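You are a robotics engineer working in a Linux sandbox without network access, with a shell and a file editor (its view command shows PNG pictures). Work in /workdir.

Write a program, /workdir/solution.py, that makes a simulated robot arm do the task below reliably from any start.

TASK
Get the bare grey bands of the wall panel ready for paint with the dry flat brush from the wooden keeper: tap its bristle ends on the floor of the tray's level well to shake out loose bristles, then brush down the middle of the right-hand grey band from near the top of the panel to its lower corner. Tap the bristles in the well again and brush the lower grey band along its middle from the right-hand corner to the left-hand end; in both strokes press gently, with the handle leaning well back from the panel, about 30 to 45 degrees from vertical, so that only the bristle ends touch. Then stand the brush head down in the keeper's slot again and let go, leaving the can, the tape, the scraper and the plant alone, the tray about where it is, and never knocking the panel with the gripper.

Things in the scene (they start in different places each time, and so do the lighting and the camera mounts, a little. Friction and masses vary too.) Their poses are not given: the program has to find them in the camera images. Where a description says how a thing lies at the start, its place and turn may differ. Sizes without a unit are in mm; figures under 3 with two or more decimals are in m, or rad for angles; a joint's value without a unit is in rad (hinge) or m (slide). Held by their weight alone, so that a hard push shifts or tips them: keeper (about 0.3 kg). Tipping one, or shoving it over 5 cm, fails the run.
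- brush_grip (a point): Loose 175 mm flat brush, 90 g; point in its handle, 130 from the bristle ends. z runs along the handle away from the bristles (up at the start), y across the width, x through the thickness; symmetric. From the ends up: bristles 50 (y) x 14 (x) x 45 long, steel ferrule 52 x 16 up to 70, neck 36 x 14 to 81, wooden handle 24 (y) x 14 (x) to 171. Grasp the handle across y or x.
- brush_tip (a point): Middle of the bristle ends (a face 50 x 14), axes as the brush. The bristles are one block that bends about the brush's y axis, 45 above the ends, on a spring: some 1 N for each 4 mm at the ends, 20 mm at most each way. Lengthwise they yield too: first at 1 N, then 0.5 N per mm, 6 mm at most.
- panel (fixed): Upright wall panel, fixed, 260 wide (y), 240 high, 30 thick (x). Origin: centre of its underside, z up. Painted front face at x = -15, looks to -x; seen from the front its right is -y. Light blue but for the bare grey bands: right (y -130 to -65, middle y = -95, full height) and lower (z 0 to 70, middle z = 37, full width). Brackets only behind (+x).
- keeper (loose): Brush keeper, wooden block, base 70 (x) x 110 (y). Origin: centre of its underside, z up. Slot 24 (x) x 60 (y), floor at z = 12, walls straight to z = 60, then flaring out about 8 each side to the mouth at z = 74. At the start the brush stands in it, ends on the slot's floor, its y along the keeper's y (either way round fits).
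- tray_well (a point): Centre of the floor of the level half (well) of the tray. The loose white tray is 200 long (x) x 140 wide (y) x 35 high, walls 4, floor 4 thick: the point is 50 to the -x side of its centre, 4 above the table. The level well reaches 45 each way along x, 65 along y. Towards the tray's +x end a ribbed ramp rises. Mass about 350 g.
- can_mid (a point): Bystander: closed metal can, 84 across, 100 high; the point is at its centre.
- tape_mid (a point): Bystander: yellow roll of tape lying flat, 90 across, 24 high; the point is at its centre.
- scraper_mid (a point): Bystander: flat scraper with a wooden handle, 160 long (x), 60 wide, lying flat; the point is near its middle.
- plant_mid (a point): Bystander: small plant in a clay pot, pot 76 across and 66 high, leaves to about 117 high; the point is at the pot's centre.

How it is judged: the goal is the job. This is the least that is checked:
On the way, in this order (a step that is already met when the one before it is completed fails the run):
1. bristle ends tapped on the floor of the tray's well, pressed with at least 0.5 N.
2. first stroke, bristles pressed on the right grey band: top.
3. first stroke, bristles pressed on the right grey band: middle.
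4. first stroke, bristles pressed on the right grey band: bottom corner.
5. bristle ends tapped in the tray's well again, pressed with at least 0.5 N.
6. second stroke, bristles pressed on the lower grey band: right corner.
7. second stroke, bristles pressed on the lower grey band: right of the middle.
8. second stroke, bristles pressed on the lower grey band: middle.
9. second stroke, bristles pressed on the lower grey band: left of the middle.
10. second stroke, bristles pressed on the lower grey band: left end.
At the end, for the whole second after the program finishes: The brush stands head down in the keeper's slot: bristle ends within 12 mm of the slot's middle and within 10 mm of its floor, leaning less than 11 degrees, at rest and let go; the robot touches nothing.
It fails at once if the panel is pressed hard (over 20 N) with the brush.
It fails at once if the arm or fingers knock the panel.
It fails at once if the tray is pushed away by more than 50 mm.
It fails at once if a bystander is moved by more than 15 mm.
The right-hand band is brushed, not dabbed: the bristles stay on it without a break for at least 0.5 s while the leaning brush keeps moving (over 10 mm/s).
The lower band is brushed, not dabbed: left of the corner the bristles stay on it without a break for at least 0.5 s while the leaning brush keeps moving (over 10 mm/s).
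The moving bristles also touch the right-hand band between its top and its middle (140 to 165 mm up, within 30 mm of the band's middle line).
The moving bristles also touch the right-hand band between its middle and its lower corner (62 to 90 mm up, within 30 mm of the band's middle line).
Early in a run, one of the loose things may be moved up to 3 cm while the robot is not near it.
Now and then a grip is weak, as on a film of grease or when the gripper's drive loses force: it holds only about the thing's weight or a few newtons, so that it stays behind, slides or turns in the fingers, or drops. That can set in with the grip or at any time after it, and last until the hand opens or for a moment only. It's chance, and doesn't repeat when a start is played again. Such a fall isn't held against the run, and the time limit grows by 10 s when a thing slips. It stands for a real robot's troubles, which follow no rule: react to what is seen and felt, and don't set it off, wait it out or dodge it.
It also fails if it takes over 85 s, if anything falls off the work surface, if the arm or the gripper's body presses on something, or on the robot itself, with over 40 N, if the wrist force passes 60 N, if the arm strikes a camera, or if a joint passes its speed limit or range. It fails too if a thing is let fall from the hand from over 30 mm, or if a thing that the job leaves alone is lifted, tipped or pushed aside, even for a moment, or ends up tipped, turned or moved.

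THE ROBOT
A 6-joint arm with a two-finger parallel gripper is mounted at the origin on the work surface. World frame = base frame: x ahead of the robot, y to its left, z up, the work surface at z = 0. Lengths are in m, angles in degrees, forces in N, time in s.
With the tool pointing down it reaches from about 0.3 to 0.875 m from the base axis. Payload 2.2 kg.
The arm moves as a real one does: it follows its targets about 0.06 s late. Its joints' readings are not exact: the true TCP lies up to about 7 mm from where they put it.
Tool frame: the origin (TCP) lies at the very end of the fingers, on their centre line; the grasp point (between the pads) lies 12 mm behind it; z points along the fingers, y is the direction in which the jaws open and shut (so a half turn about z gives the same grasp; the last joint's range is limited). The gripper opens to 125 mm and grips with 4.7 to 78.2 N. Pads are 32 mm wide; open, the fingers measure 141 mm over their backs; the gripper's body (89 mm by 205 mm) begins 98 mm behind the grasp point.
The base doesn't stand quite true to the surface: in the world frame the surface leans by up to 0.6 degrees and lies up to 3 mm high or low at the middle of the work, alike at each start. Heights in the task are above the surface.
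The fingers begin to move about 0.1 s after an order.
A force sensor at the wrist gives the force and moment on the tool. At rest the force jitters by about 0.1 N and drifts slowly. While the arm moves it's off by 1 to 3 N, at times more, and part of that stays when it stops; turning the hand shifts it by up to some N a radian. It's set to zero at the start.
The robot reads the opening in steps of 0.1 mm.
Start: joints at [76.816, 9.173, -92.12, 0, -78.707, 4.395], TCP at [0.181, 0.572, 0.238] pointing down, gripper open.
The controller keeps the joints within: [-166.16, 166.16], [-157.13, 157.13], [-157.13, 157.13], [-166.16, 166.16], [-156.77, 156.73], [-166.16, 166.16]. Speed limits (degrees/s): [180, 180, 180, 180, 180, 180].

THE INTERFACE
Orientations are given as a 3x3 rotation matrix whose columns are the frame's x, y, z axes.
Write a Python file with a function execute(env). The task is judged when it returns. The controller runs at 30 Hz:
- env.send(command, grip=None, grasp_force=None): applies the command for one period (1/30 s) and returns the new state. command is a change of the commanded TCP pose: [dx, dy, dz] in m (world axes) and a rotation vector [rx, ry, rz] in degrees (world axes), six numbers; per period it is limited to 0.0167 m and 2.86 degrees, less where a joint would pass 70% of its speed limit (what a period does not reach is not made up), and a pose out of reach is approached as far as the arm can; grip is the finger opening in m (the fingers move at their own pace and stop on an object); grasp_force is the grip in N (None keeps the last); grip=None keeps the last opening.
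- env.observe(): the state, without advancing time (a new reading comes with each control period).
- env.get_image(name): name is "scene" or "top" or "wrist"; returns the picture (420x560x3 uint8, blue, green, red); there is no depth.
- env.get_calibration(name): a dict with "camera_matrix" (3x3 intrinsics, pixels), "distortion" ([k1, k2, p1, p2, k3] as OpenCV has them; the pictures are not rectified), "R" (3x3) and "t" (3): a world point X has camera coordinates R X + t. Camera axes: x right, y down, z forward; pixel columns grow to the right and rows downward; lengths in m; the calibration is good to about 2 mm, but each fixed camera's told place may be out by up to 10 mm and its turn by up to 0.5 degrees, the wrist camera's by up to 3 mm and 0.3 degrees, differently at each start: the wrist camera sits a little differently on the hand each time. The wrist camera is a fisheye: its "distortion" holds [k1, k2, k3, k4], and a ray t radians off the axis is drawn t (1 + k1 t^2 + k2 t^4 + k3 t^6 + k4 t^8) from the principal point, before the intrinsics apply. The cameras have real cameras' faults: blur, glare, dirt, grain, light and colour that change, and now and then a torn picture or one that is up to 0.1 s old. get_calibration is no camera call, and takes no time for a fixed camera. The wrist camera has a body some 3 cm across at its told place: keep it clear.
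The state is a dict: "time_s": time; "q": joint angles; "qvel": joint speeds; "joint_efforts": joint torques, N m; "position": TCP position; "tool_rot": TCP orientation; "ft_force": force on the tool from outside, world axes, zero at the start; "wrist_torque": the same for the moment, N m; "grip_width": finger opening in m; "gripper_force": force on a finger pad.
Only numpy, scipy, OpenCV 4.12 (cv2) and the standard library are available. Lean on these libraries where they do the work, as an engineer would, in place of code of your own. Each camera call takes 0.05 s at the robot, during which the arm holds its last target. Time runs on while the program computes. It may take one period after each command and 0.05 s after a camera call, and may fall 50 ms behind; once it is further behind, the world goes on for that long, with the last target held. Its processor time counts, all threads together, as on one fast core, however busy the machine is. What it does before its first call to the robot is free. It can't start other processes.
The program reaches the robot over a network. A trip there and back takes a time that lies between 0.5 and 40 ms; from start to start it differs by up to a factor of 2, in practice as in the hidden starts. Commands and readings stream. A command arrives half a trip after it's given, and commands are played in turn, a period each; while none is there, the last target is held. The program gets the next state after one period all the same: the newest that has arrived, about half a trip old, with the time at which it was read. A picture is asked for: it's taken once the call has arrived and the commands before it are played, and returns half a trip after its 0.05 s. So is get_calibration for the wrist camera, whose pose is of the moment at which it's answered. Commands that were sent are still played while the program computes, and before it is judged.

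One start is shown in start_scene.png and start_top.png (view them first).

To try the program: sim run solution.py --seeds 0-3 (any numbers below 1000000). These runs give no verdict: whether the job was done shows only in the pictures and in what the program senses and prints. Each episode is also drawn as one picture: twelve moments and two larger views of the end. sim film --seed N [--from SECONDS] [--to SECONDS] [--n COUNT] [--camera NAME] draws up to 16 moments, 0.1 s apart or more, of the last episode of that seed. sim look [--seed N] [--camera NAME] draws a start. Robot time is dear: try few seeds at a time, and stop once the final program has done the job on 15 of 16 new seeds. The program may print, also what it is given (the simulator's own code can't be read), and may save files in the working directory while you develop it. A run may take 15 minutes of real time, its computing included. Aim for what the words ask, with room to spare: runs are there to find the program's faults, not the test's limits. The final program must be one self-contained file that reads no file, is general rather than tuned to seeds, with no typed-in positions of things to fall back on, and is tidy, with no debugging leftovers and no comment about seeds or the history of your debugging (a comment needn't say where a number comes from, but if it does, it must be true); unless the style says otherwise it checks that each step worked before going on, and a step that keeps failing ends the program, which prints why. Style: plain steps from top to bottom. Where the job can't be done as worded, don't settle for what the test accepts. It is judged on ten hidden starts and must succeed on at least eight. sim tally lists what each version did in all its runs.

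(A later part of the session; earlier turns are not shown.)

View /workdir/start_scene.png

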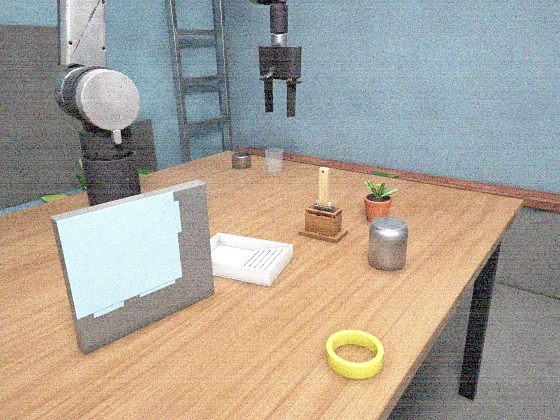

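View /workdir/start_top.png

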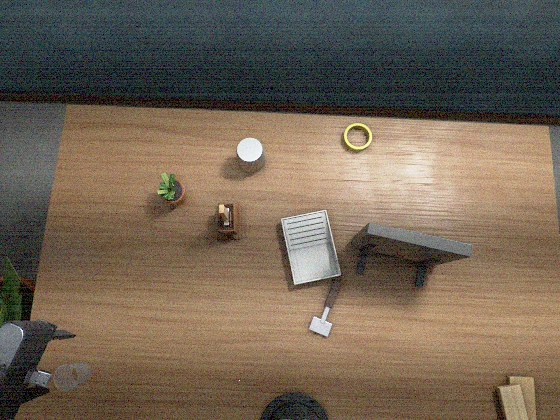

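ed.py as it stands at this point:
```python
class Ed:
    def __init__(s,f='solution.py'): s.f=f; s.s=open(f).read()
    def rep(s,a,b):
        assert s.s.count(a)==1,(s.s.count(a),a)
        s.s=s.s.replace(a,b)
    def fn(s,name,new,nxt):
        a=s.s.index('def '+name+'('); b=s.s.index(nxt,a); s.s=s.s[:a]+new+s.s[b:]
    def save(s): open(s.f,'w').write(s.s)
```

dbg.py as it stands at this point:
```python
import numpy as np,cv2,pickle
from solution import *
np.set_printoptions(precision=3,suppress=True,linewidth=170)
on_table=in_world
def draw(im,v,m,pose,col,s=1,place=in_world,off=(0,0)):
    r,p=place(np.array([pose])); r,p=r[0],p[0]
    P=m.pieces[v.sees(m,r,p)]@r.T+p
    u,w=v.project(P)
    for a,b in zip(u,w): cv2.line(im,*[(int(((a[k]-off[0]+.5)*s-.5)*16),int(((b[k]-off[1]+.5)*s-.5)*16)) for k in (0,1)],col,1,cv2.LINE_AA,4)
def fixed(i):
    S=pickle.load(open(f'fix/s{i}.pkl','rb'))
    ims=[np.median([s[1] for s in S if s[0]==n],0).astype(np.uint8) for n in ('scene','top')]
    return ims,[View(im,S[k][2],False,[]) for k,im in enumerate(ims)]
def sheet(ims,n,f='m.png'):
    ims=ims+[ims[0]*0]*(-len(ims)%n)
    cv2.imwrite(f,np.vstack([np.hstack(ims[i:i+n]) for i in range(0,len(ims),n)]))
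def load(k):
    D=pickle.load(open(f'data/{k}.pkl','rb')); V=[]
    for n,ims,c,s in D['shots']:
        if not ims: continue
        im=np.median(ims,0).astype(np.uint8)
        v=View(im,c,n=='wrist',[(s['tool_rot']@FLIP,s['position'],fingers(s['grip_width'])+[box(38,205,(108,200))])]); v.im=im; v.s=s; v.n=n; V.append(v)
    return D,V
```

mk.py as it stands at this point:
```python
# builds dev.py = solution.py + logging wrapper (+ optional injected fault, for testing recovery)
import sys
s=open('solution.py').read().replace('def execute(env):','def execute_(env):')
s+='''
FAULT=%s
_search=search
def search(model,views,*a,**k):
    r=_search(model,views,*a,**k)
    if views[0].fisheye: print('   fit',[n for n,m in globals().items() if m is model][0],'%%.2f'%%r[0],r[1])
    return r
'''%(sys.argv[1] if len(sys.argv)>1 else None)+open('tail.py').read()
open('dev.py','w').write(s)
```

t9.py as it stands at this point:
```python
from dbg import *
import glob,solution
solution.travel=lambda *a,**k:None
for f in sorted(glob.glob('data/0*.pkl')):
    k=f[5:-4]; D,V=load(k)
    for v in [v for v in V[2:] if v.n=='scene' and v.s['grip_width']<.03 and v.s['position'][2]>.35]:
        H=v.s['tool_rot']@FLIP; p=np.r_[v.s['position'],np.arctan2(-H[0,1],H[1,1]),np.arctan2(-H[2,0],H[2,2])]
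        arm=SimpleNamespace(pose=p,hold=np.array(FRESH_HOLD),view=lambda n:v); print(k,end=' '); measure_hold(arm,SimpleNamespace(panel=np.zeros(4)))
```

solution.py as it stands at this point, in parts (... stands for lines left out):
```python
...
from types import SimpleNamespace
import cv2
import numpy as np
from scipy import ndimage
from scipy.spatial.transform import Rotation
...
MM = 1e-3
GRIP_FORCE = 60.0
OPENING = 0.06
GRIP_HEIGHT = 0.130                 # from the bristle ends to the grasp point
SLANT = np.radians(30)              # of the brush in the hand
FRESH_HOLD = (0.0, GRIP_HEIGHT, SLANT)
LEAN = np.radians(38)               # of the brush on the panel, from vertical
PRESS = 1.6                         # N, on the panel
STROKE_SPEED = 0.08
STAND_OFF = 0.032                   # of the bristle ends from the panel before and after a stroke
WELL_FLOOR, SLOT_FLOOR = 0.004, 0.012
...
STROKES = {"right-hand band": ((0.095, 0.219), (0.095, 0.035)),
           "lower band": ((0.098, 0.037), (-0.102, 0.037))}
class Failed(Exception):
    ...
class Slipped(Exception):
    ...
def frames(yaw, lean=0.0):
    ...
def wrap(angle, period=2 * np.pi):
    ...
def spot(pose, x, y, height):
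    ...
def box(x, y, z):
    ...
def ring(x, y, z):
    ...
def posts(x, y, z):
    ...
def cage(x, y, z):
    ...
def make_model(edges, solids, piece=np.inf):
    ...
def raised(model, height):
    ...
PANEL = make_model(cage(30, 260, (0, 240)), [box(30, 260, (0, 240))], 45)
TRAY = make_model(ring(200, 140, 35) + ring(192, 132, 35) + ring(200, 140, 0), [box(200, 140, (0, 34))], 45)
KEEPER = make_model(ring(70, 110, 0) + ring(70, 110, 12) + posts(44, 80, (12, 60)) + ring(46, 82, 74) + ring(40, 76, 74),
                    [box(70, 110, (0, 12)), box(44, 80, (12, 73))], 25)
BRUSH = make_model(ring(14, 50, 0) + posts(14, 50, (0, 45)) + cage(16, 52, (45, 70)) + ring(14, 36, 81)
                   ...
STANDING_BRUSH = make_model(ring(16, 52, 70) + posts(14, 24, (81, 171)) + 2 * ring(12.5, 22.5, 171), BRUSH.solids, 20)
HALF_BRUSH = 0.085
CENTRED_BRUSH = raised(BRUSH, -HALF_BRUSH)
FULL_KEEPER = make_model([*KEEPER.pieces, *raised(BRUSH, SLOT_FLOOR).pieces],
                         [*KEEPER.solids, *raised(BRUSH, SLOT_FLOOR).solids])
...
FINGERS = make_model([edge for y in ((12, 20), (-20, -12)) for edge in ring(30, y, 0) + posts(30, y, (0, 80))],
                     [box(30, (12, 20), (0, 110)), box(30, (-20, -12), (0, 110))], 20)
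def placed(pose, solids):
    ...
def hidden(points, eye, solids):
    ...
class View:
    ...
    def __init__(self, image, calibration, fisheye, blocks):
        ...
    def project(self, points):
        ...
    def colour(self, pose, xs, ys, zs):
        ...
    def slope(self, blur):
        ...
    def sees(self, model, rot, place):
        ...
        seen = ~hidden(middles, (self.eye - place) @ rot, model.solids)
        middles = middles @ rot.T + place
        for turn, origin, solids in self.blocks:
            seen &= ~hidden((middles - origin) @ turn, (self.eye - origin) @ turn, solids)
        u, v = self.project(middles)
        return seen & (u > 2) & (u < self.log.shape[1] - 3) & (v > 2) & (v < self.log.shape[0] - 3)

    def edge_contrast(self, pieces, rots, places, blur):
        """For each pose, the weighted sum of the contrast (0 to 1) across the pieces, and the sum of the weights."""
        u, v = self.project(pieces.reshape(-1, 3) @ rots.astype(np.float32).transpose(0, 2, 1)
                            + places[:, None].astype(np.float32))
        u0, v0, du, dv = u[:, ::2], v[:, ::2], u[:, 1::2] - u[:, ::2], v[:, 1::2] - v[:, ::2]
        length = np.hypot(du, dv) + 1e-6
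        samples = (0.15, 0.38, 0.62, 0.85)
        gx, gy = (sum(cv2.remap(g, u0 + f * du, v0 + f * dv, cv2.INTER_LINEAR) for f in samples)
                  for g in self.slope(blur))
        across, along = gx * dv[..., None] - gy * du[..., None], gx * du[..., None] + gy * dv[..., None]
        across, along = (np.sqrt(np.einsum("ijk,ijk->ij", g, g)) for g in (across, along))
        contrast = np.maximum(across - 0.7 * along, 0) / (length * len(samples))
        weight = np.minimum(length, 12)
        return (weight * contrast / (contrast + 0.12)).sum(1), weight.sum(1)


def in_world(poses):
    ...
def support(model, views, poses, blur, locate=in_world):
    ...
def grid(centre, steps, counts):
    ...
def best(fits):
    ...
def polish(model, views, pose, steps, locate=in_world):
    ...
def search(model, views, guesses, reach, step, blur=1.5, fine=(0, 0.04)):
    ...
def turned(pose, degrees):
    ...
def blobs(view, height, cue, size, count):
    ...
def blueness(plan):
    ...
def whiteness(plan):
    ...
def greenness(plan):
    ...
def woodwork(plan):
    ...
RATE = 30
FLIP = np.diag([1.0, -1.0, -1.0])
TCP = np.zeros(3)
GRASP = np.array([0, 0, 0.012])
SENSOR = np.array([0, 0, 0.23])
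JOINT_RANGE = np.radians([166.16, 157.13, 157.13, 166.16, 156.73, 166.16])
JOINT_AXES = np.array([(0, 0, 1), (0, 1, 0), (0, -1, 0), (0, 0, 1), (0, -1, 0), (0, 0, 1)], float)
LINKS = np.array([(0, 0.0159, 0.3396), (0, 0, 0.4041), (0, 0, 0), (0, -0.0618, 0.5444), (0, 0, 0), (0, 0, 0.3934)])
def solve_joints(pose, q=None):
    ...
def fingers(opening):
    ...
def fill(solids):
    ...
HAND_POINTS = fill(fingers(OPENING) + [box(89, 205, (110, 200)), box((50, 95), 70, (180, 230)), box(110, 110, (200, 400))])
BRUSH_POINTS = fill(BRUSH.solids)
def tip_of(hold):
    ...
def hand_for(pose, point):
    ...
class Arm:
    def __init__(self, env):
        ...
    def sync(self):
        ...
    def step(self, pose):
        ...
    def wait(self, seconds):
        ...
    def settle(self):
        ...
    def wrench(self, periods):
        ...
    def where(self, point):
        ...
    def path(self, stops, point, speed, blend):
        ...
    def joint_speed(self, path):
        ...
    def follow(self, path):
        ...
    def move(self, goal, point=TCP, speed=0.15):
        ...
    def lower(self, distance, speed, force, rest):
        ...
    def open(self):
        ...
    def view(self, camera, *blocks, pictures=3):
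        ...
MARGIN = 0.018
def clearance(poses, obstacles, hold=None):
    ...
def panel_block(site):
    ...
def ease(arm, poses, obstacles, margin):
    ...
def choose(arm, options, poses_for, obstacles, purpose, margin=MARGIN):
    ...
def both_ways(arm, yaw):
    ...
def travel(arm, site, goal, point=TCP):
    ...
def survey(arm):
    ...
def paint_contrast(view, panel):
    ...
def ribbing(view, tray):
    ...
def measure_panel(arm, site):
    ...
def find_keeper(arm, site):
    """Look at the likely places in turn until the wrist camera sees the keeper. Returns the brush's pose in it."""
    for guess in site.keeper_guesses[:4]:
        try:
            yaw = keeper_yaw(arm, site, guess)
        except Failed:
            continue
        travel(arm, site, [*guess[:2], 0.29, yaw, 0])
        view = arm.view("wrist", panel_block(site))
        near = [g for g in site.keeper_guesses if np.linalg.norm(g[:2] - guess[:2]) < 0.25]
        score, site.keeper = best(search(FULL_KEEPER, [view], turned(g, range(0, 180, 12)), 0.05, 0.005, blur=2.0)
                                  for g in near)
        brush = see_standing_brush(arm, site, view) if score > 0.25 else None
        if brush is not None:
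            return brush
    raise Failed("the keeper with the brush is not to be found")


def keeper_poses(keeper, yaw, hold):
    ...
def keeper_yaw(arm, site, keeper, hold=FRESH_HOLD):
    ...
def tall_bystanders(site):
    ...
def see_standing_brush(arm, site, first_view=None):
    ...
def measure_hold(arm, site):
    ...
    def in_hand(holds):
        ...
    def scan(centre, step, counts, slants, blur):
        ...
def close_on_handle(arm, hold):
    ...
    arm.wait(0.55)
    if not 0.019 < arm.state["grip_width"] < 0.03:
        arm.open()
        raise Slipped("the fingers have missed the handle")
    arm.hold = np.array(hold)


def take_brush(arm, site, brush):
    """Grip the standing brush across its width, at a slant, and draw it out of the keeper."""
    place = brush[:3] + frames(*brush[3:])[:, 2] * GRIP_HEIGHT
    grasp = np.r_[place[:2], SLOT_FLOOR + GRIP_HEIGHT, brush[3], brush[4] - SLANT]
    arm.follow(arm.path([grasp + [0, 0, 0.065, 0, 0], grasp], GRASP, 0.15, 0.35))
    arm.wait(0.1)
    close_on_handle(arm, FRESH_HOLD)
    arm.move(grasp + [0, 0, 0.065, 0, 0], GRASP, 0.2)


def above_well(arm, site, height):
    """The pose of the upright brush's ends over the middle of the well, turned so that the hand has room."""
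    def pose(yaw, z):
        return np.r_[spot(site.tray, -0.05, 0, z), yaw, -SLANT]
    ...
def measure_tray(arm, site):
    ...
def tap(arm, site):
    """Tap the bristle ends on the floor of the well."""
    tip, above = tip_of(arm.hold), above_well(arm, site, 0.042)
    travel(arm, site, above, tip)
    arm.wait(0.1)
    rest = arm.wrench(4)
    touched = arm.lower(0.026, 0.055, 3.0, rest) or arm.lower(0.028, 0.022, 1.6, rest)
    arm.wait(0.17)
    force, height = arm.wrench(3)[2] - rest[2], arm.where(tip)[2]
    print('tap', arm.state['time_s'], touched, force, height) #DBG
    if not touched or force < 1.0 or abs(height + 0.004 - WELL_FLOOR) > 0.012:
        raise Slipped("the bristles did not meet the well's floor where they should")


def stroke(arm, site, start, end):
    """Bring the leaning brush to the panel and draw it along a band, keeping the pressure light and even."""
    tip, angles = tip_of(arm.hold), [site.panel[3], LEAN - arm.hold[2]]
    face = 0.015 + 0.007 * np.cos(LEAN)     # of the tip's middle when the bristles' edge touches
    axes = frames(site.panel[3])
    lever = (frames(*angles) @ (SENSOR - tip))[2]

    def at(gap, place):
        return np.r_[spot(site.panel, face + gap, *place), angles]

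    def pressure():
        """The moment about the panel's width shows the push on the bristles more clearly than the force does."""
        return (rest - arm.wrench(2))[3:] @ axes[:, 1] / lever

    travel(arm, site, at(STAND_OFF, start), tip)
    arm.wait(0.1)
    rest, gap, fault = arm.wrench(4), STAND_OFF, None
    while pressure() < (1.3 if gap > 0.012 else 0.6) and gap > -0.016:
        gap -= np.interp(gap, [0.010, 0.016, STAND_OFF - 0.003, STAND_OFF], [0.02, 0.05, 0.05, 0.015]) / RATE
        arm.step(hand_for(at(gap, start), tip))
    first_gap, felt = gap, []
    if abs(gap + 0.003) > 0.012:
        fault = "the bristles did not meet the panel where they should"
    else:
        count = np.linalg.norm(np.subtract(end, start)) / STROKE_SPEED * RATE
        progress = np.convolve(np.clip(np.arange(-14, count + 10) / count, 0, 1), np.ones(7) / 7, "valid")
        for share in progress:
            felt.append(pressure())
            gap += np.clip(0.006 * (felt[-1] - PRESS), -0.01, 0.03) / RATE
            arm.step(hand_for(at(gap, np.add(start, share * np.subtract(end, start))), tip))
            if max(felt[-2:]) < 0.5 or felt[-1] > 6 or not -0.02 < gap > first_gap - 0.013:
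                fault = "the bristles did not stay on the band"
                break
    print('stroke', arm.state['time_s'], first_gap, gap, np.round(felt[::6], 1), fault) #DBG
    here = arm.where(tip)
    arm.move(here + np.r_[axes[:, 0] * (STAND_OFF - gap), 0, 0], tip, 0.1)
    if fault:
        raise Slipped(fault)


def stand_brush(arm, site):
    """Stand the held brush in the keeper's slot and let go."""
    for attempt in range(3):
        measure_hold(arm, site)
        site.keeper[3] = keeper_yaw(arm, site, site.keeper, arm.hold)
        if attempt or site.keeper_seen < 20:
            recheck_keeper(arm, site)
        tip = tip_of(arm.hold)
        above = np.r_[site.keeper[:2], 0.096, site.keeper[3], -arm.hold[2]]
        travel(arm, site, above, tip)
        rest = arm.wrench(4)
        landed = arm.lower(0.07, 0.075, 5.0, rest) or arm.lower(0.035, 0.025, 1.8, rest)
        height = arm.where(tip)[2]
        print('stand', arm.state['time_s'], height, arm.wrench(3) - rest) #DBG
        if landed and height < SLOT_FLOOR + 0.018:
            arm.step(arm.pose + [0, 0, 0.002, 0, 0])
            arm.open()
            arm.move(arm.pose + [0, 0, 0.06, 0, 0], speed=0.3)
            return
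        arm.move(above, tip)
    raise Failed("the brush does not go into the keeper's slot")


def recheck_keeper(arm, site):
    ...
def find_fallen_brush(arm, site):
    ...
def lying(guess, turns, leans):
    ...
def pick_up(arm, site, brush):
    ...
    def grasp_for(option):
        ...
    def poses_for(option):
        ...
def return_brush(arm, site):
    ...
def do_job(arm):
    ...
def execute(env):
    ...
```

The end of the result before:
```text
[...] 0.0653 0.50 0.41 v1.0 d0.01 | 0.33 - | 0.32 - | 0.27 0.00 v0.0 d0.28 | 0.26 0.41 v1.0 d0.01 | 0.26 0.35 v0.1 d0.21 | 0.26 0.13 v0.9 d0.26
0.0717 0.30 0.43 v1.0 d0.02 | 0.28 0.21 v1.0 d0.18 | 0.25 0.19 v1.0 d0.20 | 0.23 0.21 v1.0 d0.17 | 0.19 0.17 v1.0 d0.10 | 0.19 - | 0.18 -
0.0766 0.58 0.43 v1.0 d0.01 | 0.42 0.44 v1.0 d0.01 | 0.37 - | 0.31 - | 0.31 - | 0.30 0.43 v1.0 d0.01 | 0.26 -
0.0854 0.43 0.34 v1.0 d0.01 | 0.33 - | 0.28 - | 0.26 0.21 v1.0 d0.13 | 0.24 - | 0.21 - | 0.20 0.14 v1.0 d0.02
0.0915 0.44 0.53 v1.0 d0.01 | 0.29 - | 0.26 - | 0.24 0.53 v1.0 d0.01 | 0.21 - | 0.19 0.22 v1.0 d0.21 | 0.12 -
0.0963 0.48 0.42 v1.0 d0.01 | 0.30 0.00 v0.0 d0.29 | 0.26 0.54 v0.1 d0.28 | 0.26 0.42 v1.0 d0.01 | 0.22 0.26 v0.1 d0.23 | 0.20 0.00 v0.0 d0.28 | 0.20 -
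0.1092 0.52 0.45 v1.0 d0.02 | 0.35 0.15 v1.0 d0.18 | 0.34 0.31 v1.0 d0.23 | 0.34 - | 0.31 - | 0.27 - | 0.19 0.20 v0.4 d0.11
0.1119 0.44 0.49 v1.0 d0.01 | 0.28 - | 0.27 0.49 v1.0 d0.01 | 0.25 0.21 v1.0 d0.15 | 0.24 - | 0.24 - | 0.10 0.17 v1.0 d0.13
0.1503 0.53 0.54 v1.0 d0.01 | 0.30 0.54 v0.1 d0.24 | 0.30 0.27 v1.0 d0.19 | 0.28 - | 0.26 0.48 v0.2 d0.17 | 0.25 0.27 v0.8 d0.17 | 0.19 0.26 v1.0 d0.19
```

```bash
cd /workdir; python3 - <<'E'
from ed import Ed
e=Ed()
e.rep('''        near = [g for g in site.keeper_guesses if np.linalg.norm(g[:2] - guess[:2]) < 0.25]
        score, site.keeper = best(search(FULL_KEEPER, [view], turned(g, range(0, 180, 12)), 0.05, 0.005, blur=2.0)
                                  for g in near)
        brush = see_standing_brush(arm, site, view) if score > 0.25 else None
''','''        near = [g for g in site.keeper_guesses if np.linalg.norm(g[:2] - guess[:2]) < 0.2]
        fits = [search(FULL_KEEPER, [view], turned(g, range(0, 180, 12)), 0.05, 0.005, blur=2.0) for g in near]
        score, site.keeper = best((score * view.share_seen(FULL_KEEPER, pose), pose) for score, pose in fits)
        brush = see_standing_brush(arm, site, view) if score > 0.23 else None
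''')
e.rep('''    def edge_contrast(''','''    def share_seen(self, model, pose):
        """The share of the model's near side that is in the picture and not behind something else."""
        rot = frames(*pose[3:])
        near_side = ~hidden(model.pieces.mean(1), (self.eye - pose[:3]) @ rot, model.solids)
        return self.sees(model, rot, pose[:3]).sum() / near_side.sum()

    def edge_contrast(''')
e.rep('''    arm.wait(0.1)
    close_on_handle(arm, FRESH_HOLD)
    arm.move(grasp + [0, 0, 0.065, 0, 0], GRASP, 0.2)
''','''    arm.wait(0.1)
    close_on_handle(arm, FRESH_HOLD)
    arm.move(grasp + [0, 0, 0.04, 0, 0], GRASP)
    if arm.state["gripper_force"] < 0.6 * GRIP_FORCE:
        arm.wait(0.2)
        arm.lower(0.042, 0.04, 2.0, arm.wrench(3))
        let_go(arm)
        raise Slipped("the grip has gone weak")
''')
e.rep('''def take_brush(''','''def let_go(arm):
    """Take the load off the bristles, open the hand and raise it clear of the standing brush."""
    arm.step(arm.pose + [0, 0, 0.002, 0, 0])
    arm.open()
    arm.move(arm.pose + [0, 0, 0.06, 0, 0], speed=0.3)


def take_brush(''')
e.rep('''            arm.step(arm.pose + [0, 0, 0.002, 0, 0])
            arm.open()
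            arm.move(arm.pose + [0, 0, 0.06, 0, 0], speed=0.3)
            return''','''            let_go(arm)
            return''')
e.rep('and draw it out of the keeper."""','and start to lift it. A weak grip puts it down again."""')
e.rep('if abs(gap + 0.003) > 0.012:','if not -0.0115 < gap < 0.010:')
e.rep('and gap > -0.016:','and gap > -0.012:')
e.save()
E
cat > t11.py <<'E'
from dbg import *
import glob
for f in sorted(glob.glob('data/0*.pkl')):
    k=f[5:-4]; D,V=load(k)
    if V[1].n!='scene' or len(V)<6 or k in('0.0593','0.0643'): continue
    site=survey(SimpleNamespace(pose=0,view=lambda n:V[0] if n=='top' else V[1])); v=V[3]; r=[]
    for g in site.keeper_guesses:
        views=V[3:5]
        for w in views: w.blocks=w.blocks[:1]+[panel_block(site)]
        if np.linalg.norm(g[:2]-v.s['position'][:2])>.2: continue
        s,p=search(FULL_KEEPER,[v],turned(g,range(0,180,12)),.05,.005,2.)
        if v.share_seen(FULL_KEEPER,p)<.7: continue
        ks,p=search(FULL_KEEPER,views,turned(p,(-8,-4,0,4,8)),.03,.003)
        for w in views: w.blocks.append(placed(p,KEEPER.solids))
        bs,b=search(STANDING_BRUSH,views,[np.r_[p[:2],SLOT_FLOOR,p[3],l] for l in np.radians(np.arange(-10,11,2))],.008,.002,fine=(0,.03,.015))
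        r.append('%.2f %.2f %.2f d%.2f'%(s,ks,bs,np.linalg.norm(p[:2]-v.s['position'][:2])))
    print(k,' | '.join(r))
E
python3 t11.py; python3 mk.py "{963:('drop',13.9),322:('drop',11.5),1006:('drop',15.6),302:('drop',31.5),581:('weak',5)}"; sim run dev.py --seeds 8,10,12,6,26 | cut -c1-220
```

```text
0.0104 0.39 0.40 0.52 d0.01 | 0.38 0.40 0.52 d0.01
0.0328 0.55 0.56 0.62 d0.01 | 0.55 0.56 0.62 d0.01 | 0.34 0.34 0.29 d0.11
0.0362 0.57 0.52 0.61 d0.01 | 0.22 0.21 0.22 d0.20 | 0.28 0.23 0.34 d0.14
0.0374 0.42 0.41 0.53 d0.01 | 0.42 0.41 0.53 d0.01
0.0423 0.43 0.43 0.53 d0.01
0.0481 0.46 0.44 0.53 d0.01 | 0.23 0.18 0.24 d0.11
0.0653 0.41 0.42 0.58 d0.01 | 0.41 0.42 0.58 d0.01
0.0717 0.43 0.44 0.54 d0.02 | 0.21 0.18 0.24 d0.16 | 0.17 0.18 0.17 d0.07
0.0766 0.43 0.45 0.58 d0.01 | 0.44 0.45 0.58 d0.01 | 0.43 0.45 0.58 d0.01
0.0854 0.34 0.33 0.39 d0.01 | 0.21 0.18 0.23 d0.13 | 0.14 0.18 0.19 d0.02
0.0915 0.53 0.50 0.58 d0.01 | 0.53 0.50 0.58 d0.01
0.0963 0.42 0.42 0.55 d0.01 | 0.42 0.42 0.55 d0.01
0.1092 0.45 0.43 0.53 d0.02
0.1119 0.49 0.50 0.64 d0.01 | 0.49 0.50 0.64 d0.01 | 0.21 0.24 0.31 d0.15 | 0.17 0.19 0.26 d0.13
0.1503 0.54 0.56 0.65 d0.01 | 0.27 0.23 0.26 d0.18 | 0.27 0.24 0.23 d0.17 | 0.26 0.23 0.26 d0.18
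seed 8: ran (59.98 s, 2.33 s of it while the program computed)
  peaks (forces smoothed over 0.04 s; joint_speed as a share of its limit): {'wrist_N': 4.04, 'joint_speed': 0.63}
  printed:
    FAULT ('drop', 13.9)
       fit PANEL 0.54 [ 0.6295 -0.193  -0.0085  0.074 ]
       fit FULL_KEEPER 0.42 [0.6083 0.1501 0.     1.4463]
       fit FULL_KEEPER 0.42 [0.6086 0.1503 0.     1.4458]
       fit FULL_KEEPER 0.42 [0.6089 0.1501 0.     1.4558]
       fit STANDING_BRUSH 0.55 [ 0.6088  0.1489  0.012   1.5008 -0.0019]
    Starting the right-hand band again: the grip has gone weak.
       fit FULL_KEEPER 0.40 [0.6063 0.1504 0.     1.471 ]
       fit STANDING_BRUSH 0.53 [ 0.6064  0.1515  0.012   1.4822 -0.0124]
    Starting the right-hand band again: the fingers have missed the handle.
       fit FULL_KEEPER 0.40 [0.6056 0.1503 0.     1.4635]
       fit STANDING_BRUSH 0.53 [ 0.6054  0.1514  0.012   1.4597 -0.0124]
       fit TRAY 0.58 [0.4193 0.2486 0.     6.1163]
    tap 28.7083 True 2.8297359319065185 -0.0005333333333332746
    stroke 35.275 -0.0016488698629351624 -0.0015454986633843706 [0.7 1.4 1.6 1.6 1.9 1.6 1.7 1.7 1.6 1.6 1.6 1.6 1.6 1.6 1.9] None
    tap 40.0083 True 2.7364192441838773 -0.0005333333333332746
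    stroke 47.0083 -0.0016488698629351624 -0.003590815686246673 [0.7 1.4 1.6 1.6 1.6 1.6 1.5 1.5 1.5 1.5 1.5 1.5 1.5 1.5 1.5 1.6] None
    hold 0.524857358625002 [0.001  0.134  0.5367] 0.5259467136090347 [0.001  0.134  0.5336] [0.     0.13   0.5236] [-0.0023  0.     -0.0033]
       fit KEEPER 0.43 [0.6081 0.1538 0.     1.456 ]
    recheck 0.4301264380242923 0.42997705329987906 [0.6081 0.1538 0.     1.456 ] [0.6108 0.1503 0.     1.441 ]
    stand 54.8333 0.0076666666666668215 [-0.5888  0.1342  1.8346  0.167   0.1552  0.0688]
       fit FULL_KEEPER 0.43 [0.6088 0.1501 0.     1.4612]
       fit STANDING_BRUSH 0.53 [0.6086 0.1493 0.012  1.4612 0.    ]
    Done: the brush stands 2 mm from the slot's middle and leans 0 degrees.
    log 0.0963
seed 10: stopped at 84.51 s: the program stopped with an error, or used up its computing time (84.51 s, 7.77 s of it while the program computed)
  peaks (forces smoothed over 0.04 s; joint_speed as a share of its limit): {'wrist_N': 14.47, 'joint_speed': 0.63}
  printed:
    Traceback (most recent call last):
      File "/workdir/dev.py", line 957, in execute
        pickle.dump(r.D,open('data/%s.pkl'%k,'wb'))
        ~~~~~~~~~~~^^^^^^^^^^^^^^^^^^^^^^^^^^^^^^^^
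    OSError: [Errno 27] File too large
    FAULT ('drop', 11.5)
       fit PANEL 0.52 [ 0.5078 -0.2835 -0.011  -0.1345]
       fit FULL_KEEPER 0.46 [0.4914 0.0229 0.     1.9316]
       fit FULL_KEEPER 0.46 [0.4916 0.0227 0.     5.0667]
       fit FULL_KEEPER 0.24 [ 0.3922 -0.0147  0.      4.7168]
       fit FULL_KEEPER 0.43 [ 0.4914  0.0231  0.     -1.2463]
       fit STANDING_BRUSH 0.58 [ 0.4906  0.0224  0.012  -1.2238  0.    ]
       fit TRAY 0.58 [ 0.5617  0.3034  0.     -0.0146]
    Starting the right-hand band again: the brush has left the hand.
    fallen [(np.float64(0.41530606315000845), array([0.508 , 0.0703, 0.008 , 1.3838, 1.5708])), (np.float64(0.40478639838407526), array([0.5353, 0.1491, 0.008 , 4.5504, 1.5708])), (np.float64(0.35575113644332285), array(
       fit CENTRED_BRUSH 0.34 [0.4955 0.0743 0.0499 1.3638 0.8822]
    fallen wrist 0.3413294661057408 [0.4955 0.0743 0.0499 1.3638 0.8822]
    pick (0.13, 0, 1) [0.5026 0.1083 0.0785 1.3638 0.    ] [0.5026 0.1083 0.0728 1.3638 0.    ] [-0.0044 -0.     -0.1264] 0.8821975511965975
    Putting the brush back: the fingers have missed the handle.
       fit FULL_KEEPER 0.36 [0.4891 0.0186 0.     1.9176]
       fit STANDING_BRUSH 0.29 [0.4906 0.0192 0.012  1.9514 0.1708]
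    fallen [(np.float64(0.4191446949431196), array([0.5084, 0.0706, 0.008 , 1.3838, 1.5708])), (np.float64(0.4054439192031804), array([0.5358, 0.1496, 0.008 , 4.5504, 1.5708])), (np.float64(0.35494017740200295), array([0
       fit CENTRED_BRUSH 0.35 [0.4924 0.0826 0.0055 1.4885 1.7058]
    fallen wrist 0.34856855114231877 [0.4924 0.0826 0.0055 1.4885 1.7058]
    pick (0.13, np.float64(0.7458652381980153), 1) [0.4978 0.1475 0.0217 1.4885 0.7459] [0.4978 0.1475 0.016  1.4885 0.7459] [ 0.0192  0.     -0.1481] 0.9599310885968813
    Putting the brush back: the fingers have missed the handle.
       fit FULL_KEEPER 0.36 [0.4893 0.0189 0.     1.9126]
       fit STANDING_BRUSH 0.32 [0.491  0.0199 0.012  1.9614 0.164 ]
    fallen [(np.float64(0.4088439669955122), array([0.5003, 0.0449, 0.008 , 1.4708, 1.5708])), (np.float64(0.39509450446470223), array([0.5146, 0.1471, 0.008 , 4.5191, 1.5708])), (np.float64(0.3705400316946311), array([0
       fit CENTRED_BRUSH 0.37 [0.486  0.0724 0.0186 1.5905 1.5708]
    fallen wrist 0.37248750638290207 [0.486  0.0724 0.0186 1.5905 1.5708]
    pick (0.13, np.float64(0.6108652381980151), 1) [0.4851 0.119  0.021  1.5905 0.6109] [0.4851 0.119  0.0153 1.5905 0.6109] [-0.0033 -0.     -0.1317] 0.9599310885968813
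    Putting the brush back: the fingers have missed the handle.
       fit FULL_KEEPER 0.36 [0.4893 0.0189 0.     1.9128]
       fit STANDING_BRUSH 0.31 [0.4904 0.0197 0.012  1.9503 0.1652]
    fallen [(np.float64(0.40847155773751703), array([0.4922, 0.0738, 0.0371, 1.6145, 1.2217])), (np.float64(0.40142405081360466), array([0.5096, 0.1479, 0.008 , 4.6624, 1.5708])), (np.float64(0.35583944285389413), array(
       fit CENTRED_BRUSH 0.37 [ 0.4857  0.078  -0.0007  1.854   1.6908]
    fallen wrist 0.3691313946639476 [ 0.4857  0.078  -0.0007  1.854   1.6908]
    pick (0.13, np.float64(0.7308652381980152), 1) [0.4663 0.1448 0.0216 1.854  0.7309] [0.4663 0.1448 0.0159 1.854  0.7309] [ 0.0249  0.     -0.1521] 0.9599310885968813
    Putting the brush back: the fingers have missed the handle.
       fit FULL_KEEPER 0.35 [0.4893 0.0188 0.     1.9076]
       fit STANDING_BRUSH 0.33 [0.4961 0.0206 0.012  1.8964 0.1727]
    fallen [(np.float64(0.38897602733268555), array([0.4913, 0.1475, 0.008 , 4.9182, 1.5708])), (np.float64(0.3843011893609537), array([0.4966, 0.0444, 0.008 , 1.7078, 1.5708])), (np.float64(0.3549606345065922), array([0
       fit CENTRED_BRUSH 0.34 [0.468  0.11   0.02   8.1795 2.1476]
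    fallen wrist 0.3358970358695284 [0.468  0.11   0.02   8.1795 2.1476]
    pick (0.13, np.float64(1.1876646259971648), 1) [0.4354 0.2065 0.0213 1.8963 1.1877] [0.4354 0.2065 0.0387 1.8963 1.1877] [ 0.0712  0.     -0.1602] 0.9599310885968813
    Putting the brush back: the fingers have missed the handle.
    Stopped: the brush keeps getting away.
    log 0.0322
seed 12: ran (60.61 s, 1.86 s of it while the program computed)
  peaks (forces smoothed over 0.04 s; joint_speed as a share of its limit): {'wrist_N': 4.17, 'joint_speed': 0.63}
  printed:
    FAULT ('drop', 15.6)
       fit PANEL 0.59 [ 0.5565 -0.3602 -0.009   0.1357]
       fit FULL_KEEPER 0.52 [0.6249 0.0121 0.     4.5561]
       fit FULL_KEEPER 0.52 [0.6254 0.0123 0.     1.4097]
       fit STANDING_BRUSH 0.61 [ 0.6252  0.0133  0.012   1.4247 -0.015 ]
    Starting the right-hand band again: the grip has gone weak.
       fit FULL_KEEPER 0.51 [0.6231 0.0131 0.     1.407 ]
       fit STANDING_BRUSH 0.59 [ 0.6234  0.0134  0.012   1.422  -0.0143]
    Starting the right-hand band again: the fingers have missed the handle.
       fit FULL_KEEPER 0.51 [0.6229 0.0126 0.     1.407 ]
       fit STANDING_BRUSH 0.58 [0.6226 0.0109 0.012  1.4557 0.    ]
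       fit TRAY 0.64 [0.4396 0.1961 0.     0.1668]
    tap 28.4833 True 2.653706433574758 0.00020000000000006124
    stroke 35.4167 -0.0049822031962684955 -0.004695954572302602 [0.7 1.4 1.5 1.7 1.8 1.8 1.8 1.7 1.7 1.6 1.6 1.6 1.6 1.5 1.8] None
    tap 40.45 True 2.4981247070707315 -0.0005333333333332746
    stroke 47.8833 -0.0049822031962684955 -0.006132198395637037 [0.7 1.5 1.6 1.7 1.8 1.6 1.6 1.6 1.5 1.5 1.5 1.5 1.5 1.5 1.5 1.7] None
    hold 0.5426324971523004 [0.001  0.133  0.5105] 0.5466920357304306 [0.0008 0.1328 0.5111] [0.     0.13   0.5236] [ 0.0007  0.     -0.0036]
       fit KEEPER 0.48 [0.6232 0.0163 0.     1.3895]
    recheck 0.4764619744077096 0.4766199671850328 [0.6232 0.0163 0.     1.3895] [0.6239 0.0151 0.     1.3945]
    stand 55.45 0.0076666666666668215 [ 0.0419 -0.9759  2.005  -0.0031  0.0331  0.0296]
       fit FULL_KEEPER 0.54 [0.6238 0.0168 0.     1.3993]
       fit STANDING_BRUSH 0.60 [ 0.6241  0.0179  0.012   1.388  -0.015 ]
    Done: the brush stands 3 mm from the slot's middle and leans 1 degrees.
    log 0.1006
seed 6: ran (62.95 s, 4.37 s of it while the program computed)
  peaks (forces smoothed over 0.04 s; joint_speed as a share of its limit): {'wrist_N': 4.94, 'joint_speed': 0.63}
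  printed:
    FAULT ('drop', 31.5)
       fit PANEL 0.46 [ 0.6138 -0.1842 -0.0075 -0.0883]
       fit FULL_KEEPER 0.35 [0.6607 0.042  0.     4.5734]
       fit FULL_KEEPER 0.35 [0.6608 0.0421 0.     7.7141]
       fit FULL_KEEPER 0.33 [ 0.5874 -0.0952  0.      4.6379]
       fit FULL_KEEPER 0.29 [ 0.5855 -0.1117  0.      4.6403]
       fit FULL_KEEPER 0.38 [ 0.6596  0.0426  0.     -1.7198]
       fit STANDING_BRUSH 0.51 [ 0.6598  0.0441  0.012  -1.7348  0.0162]
       fit TRAY 0.42 [0.4713 0.3214 0.     0.2842]
    tap 14.7583 True 2.794530520785586 -0.0005333333333332746
    stroke 21.325 -0.0029822031962684955 -0.002982454661838975 [0.8 1.5 1.5 1.6 1.8 1.6 1.6 1.6 1.6 1.6 1.6 1.6 1.6 1.6 1.9] None
    tap 26.025 True 2.52371561662435 -0.0005333333333332746
    stroke 31.7583 -0.0029822031962684955 -0.005493260527414117 [ 0.7  1.4  1.6  1.6  1.6  1.5  1.4  1.4  1.4 -0.2] the bristles did not stay on the band
    Starting the lower band again: the brush has left the hand.
    fallen [(np.float64(0.6010908819001006), array([ 0.7428, -0.2112,  0.008 , -0.137 ,  1.5708])), (np.float64(0.6010572461552148), array([ 0.743 , -0.2116,  0.008 ,  6.1462,  1.5708])), (np.float64(0.4897646449050575),
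       fit CENTRED_BRUSH 0.55 [ 0.741  -0.2027  0.0062 -0.112   1.6001]
    fallen wrist 0.5508019300930964 [ 0.741  -0.2027  0.0062 -0.112   1.6001]
    pick (0.13, np.float64(0.029299387799149645), 1) [ 0.786  -0.2077  0.0145 -0.112   0.0293] [ 0.786  -0.2077  0.0088 -0.112   0.0293] [ 0.0039 -0.     -0.1302] 1.5707963267948966
    Putting the brush back: the brush has left the hand.
    fallen [(np.float64(0.5939568156014595), array([ 0.741 , -0.2087,  0.008 , -0.1245,  1.5708])), (np.float64(0.5938041299053175), array([ 0.7413, -0.2087,  0.008 ,  6.1587,  1.5708])), (np.float64(0.5009370106993162),
       fit CENTRED_BRUSH 0.55 [ 0.7383 -0.1992  0.0061 -0.1195  1.5783]
    fallen wrist 0.5526076308936172 [ 0.7383 -0.1992  0.0061 -0.1195  1.5783]
    pick (0.11, np.float64(0.1820329251994326), 1) [ 0.765  -0.2024  0.0167 -0.1195  0.182 ] [ 0.765  -0.2024  0.011  -0.1195  0.182 ] [ 0.0051 -0.     -0.1119] 1.3962634015954636
    hold 0.5490816529513477 [0.0071 0.1099 1.3701] 0.5577653731699056 [0.0065 0.1103 1.3676] [0.0051 0.1119 1.3963] [ 0.0027  0.     -0.0041]
    Stopped: there is no clear pose within reach to work at the keeper.
    log 0.0302
seed 26: ran (52.57 s, 1.62 s of it while the program computed)
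  peaks (forces smoothed over 0.04 s; joint_speed as a share of its limit): {'wrist_N': 4.4, 'joint_speed': 0.62}
  printed:
    FAULT ('weak', 5)
       fit PANEL 0.44 [ 0.5198 -0.2657 -0.008   0.0906]
       fit FULL_KEEPER 0.32 [ 0.4926 -0.0678  0.      4.7847]
       fit FULL_KEEPER 0.32 [ 0.4924 -0.0681  0.      1.6405]
       fit FULL_KEEPER 0.34 [0.3628 0.0927 0.     6.1961]
       fit FULL_KEEPER 0.32 [ 0.4924 -0.0679  0.      1.6425]
       fit FULL_KEEPER 0.33 [ 0.4926 -0.0687  0.     -1.4341]
       fit STANDING_BRUSH 0.45 [ 0.4921 -0.0692  0.012  -1.4603  0.    ]
    Starting the right-hand band again: the grip has gone weak.
       fit FULL_KEEPER 0.31 [ 0.4941 -0.0681  0.     -1.4743]
       fit STANDING_BRUSH 0.42 [ 0.4939 -0.0686  0.012  -1.4743  0.0037]
       fit TRAY 0.39 [0.6042 0.2103 0.     0.3117]
    tap 22.3417 True 2.812490851535638 0.001666666666666733
    stroke 28.4417 -0.0009822031962684959 -0.00033743666280551575 [0.8 1.5 1.7 1.6 1.9 1.8 1.7 1.7 1.6 1.6 1.6 1.6 1.6 1.6 1.9] None
    tap 32.6417 True 2.631735029447604 0.001666666666666733
    stroke 39.1417 -0.00031553652960182913 -0.0019345357140285924 [0.6 1.3 1.6 1.6 1.6 1.6 1.5 1.5 1.5 1.5 1.5 1.5 1.5 1.5 1.5 1.6] None
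    hold 0.5123035815984249 [-0.001   0.136   0.5105] 0.5069299235814154 [-0.0008  0.1358  0.5072] [0.     0.13   0.5236] [-0.0016  0.     -0.0057]
       fit KEEPER 0.28 [ 0.4949 -0.0668  0.     -1.442 ]
    recheck 0.2773178258328299 0.27722350059158407 [ 0.4949 -0.0668  0.     -1.442 ] [ 0.4951 -0.0676  0.     -1.4693]
    stand 47.425 0.0076666666666668215 [-1.3362 -0.2795  2.1764 -0.2188  0.3247 -0.1479]
       fit FULL_KEEPER 0.31 [ 0.4961 -0.0676  0.     -1.4793]
       fit STANDING_BRUSH 0.43 [ 0.4961 -0.0677  0.012  -1.4793  0.    ]
    Done: the brush stands 2 mm from the slot's middle and leans 0 degrees.
    log 0.0581
seed 6 drawn, picture: /workdir/pics/film_41_6.png
seed 8 drawn, picture: /workdir/pics/film_41_8.png
seed 10 drawn, picture: /workdir/pics/film_41_10.png
seed 12 drawn, picture: /workdir/pics/film_41_12.png
seed 26 drawn, picture: /workdir/pics/film_41_26.png
5 run
```

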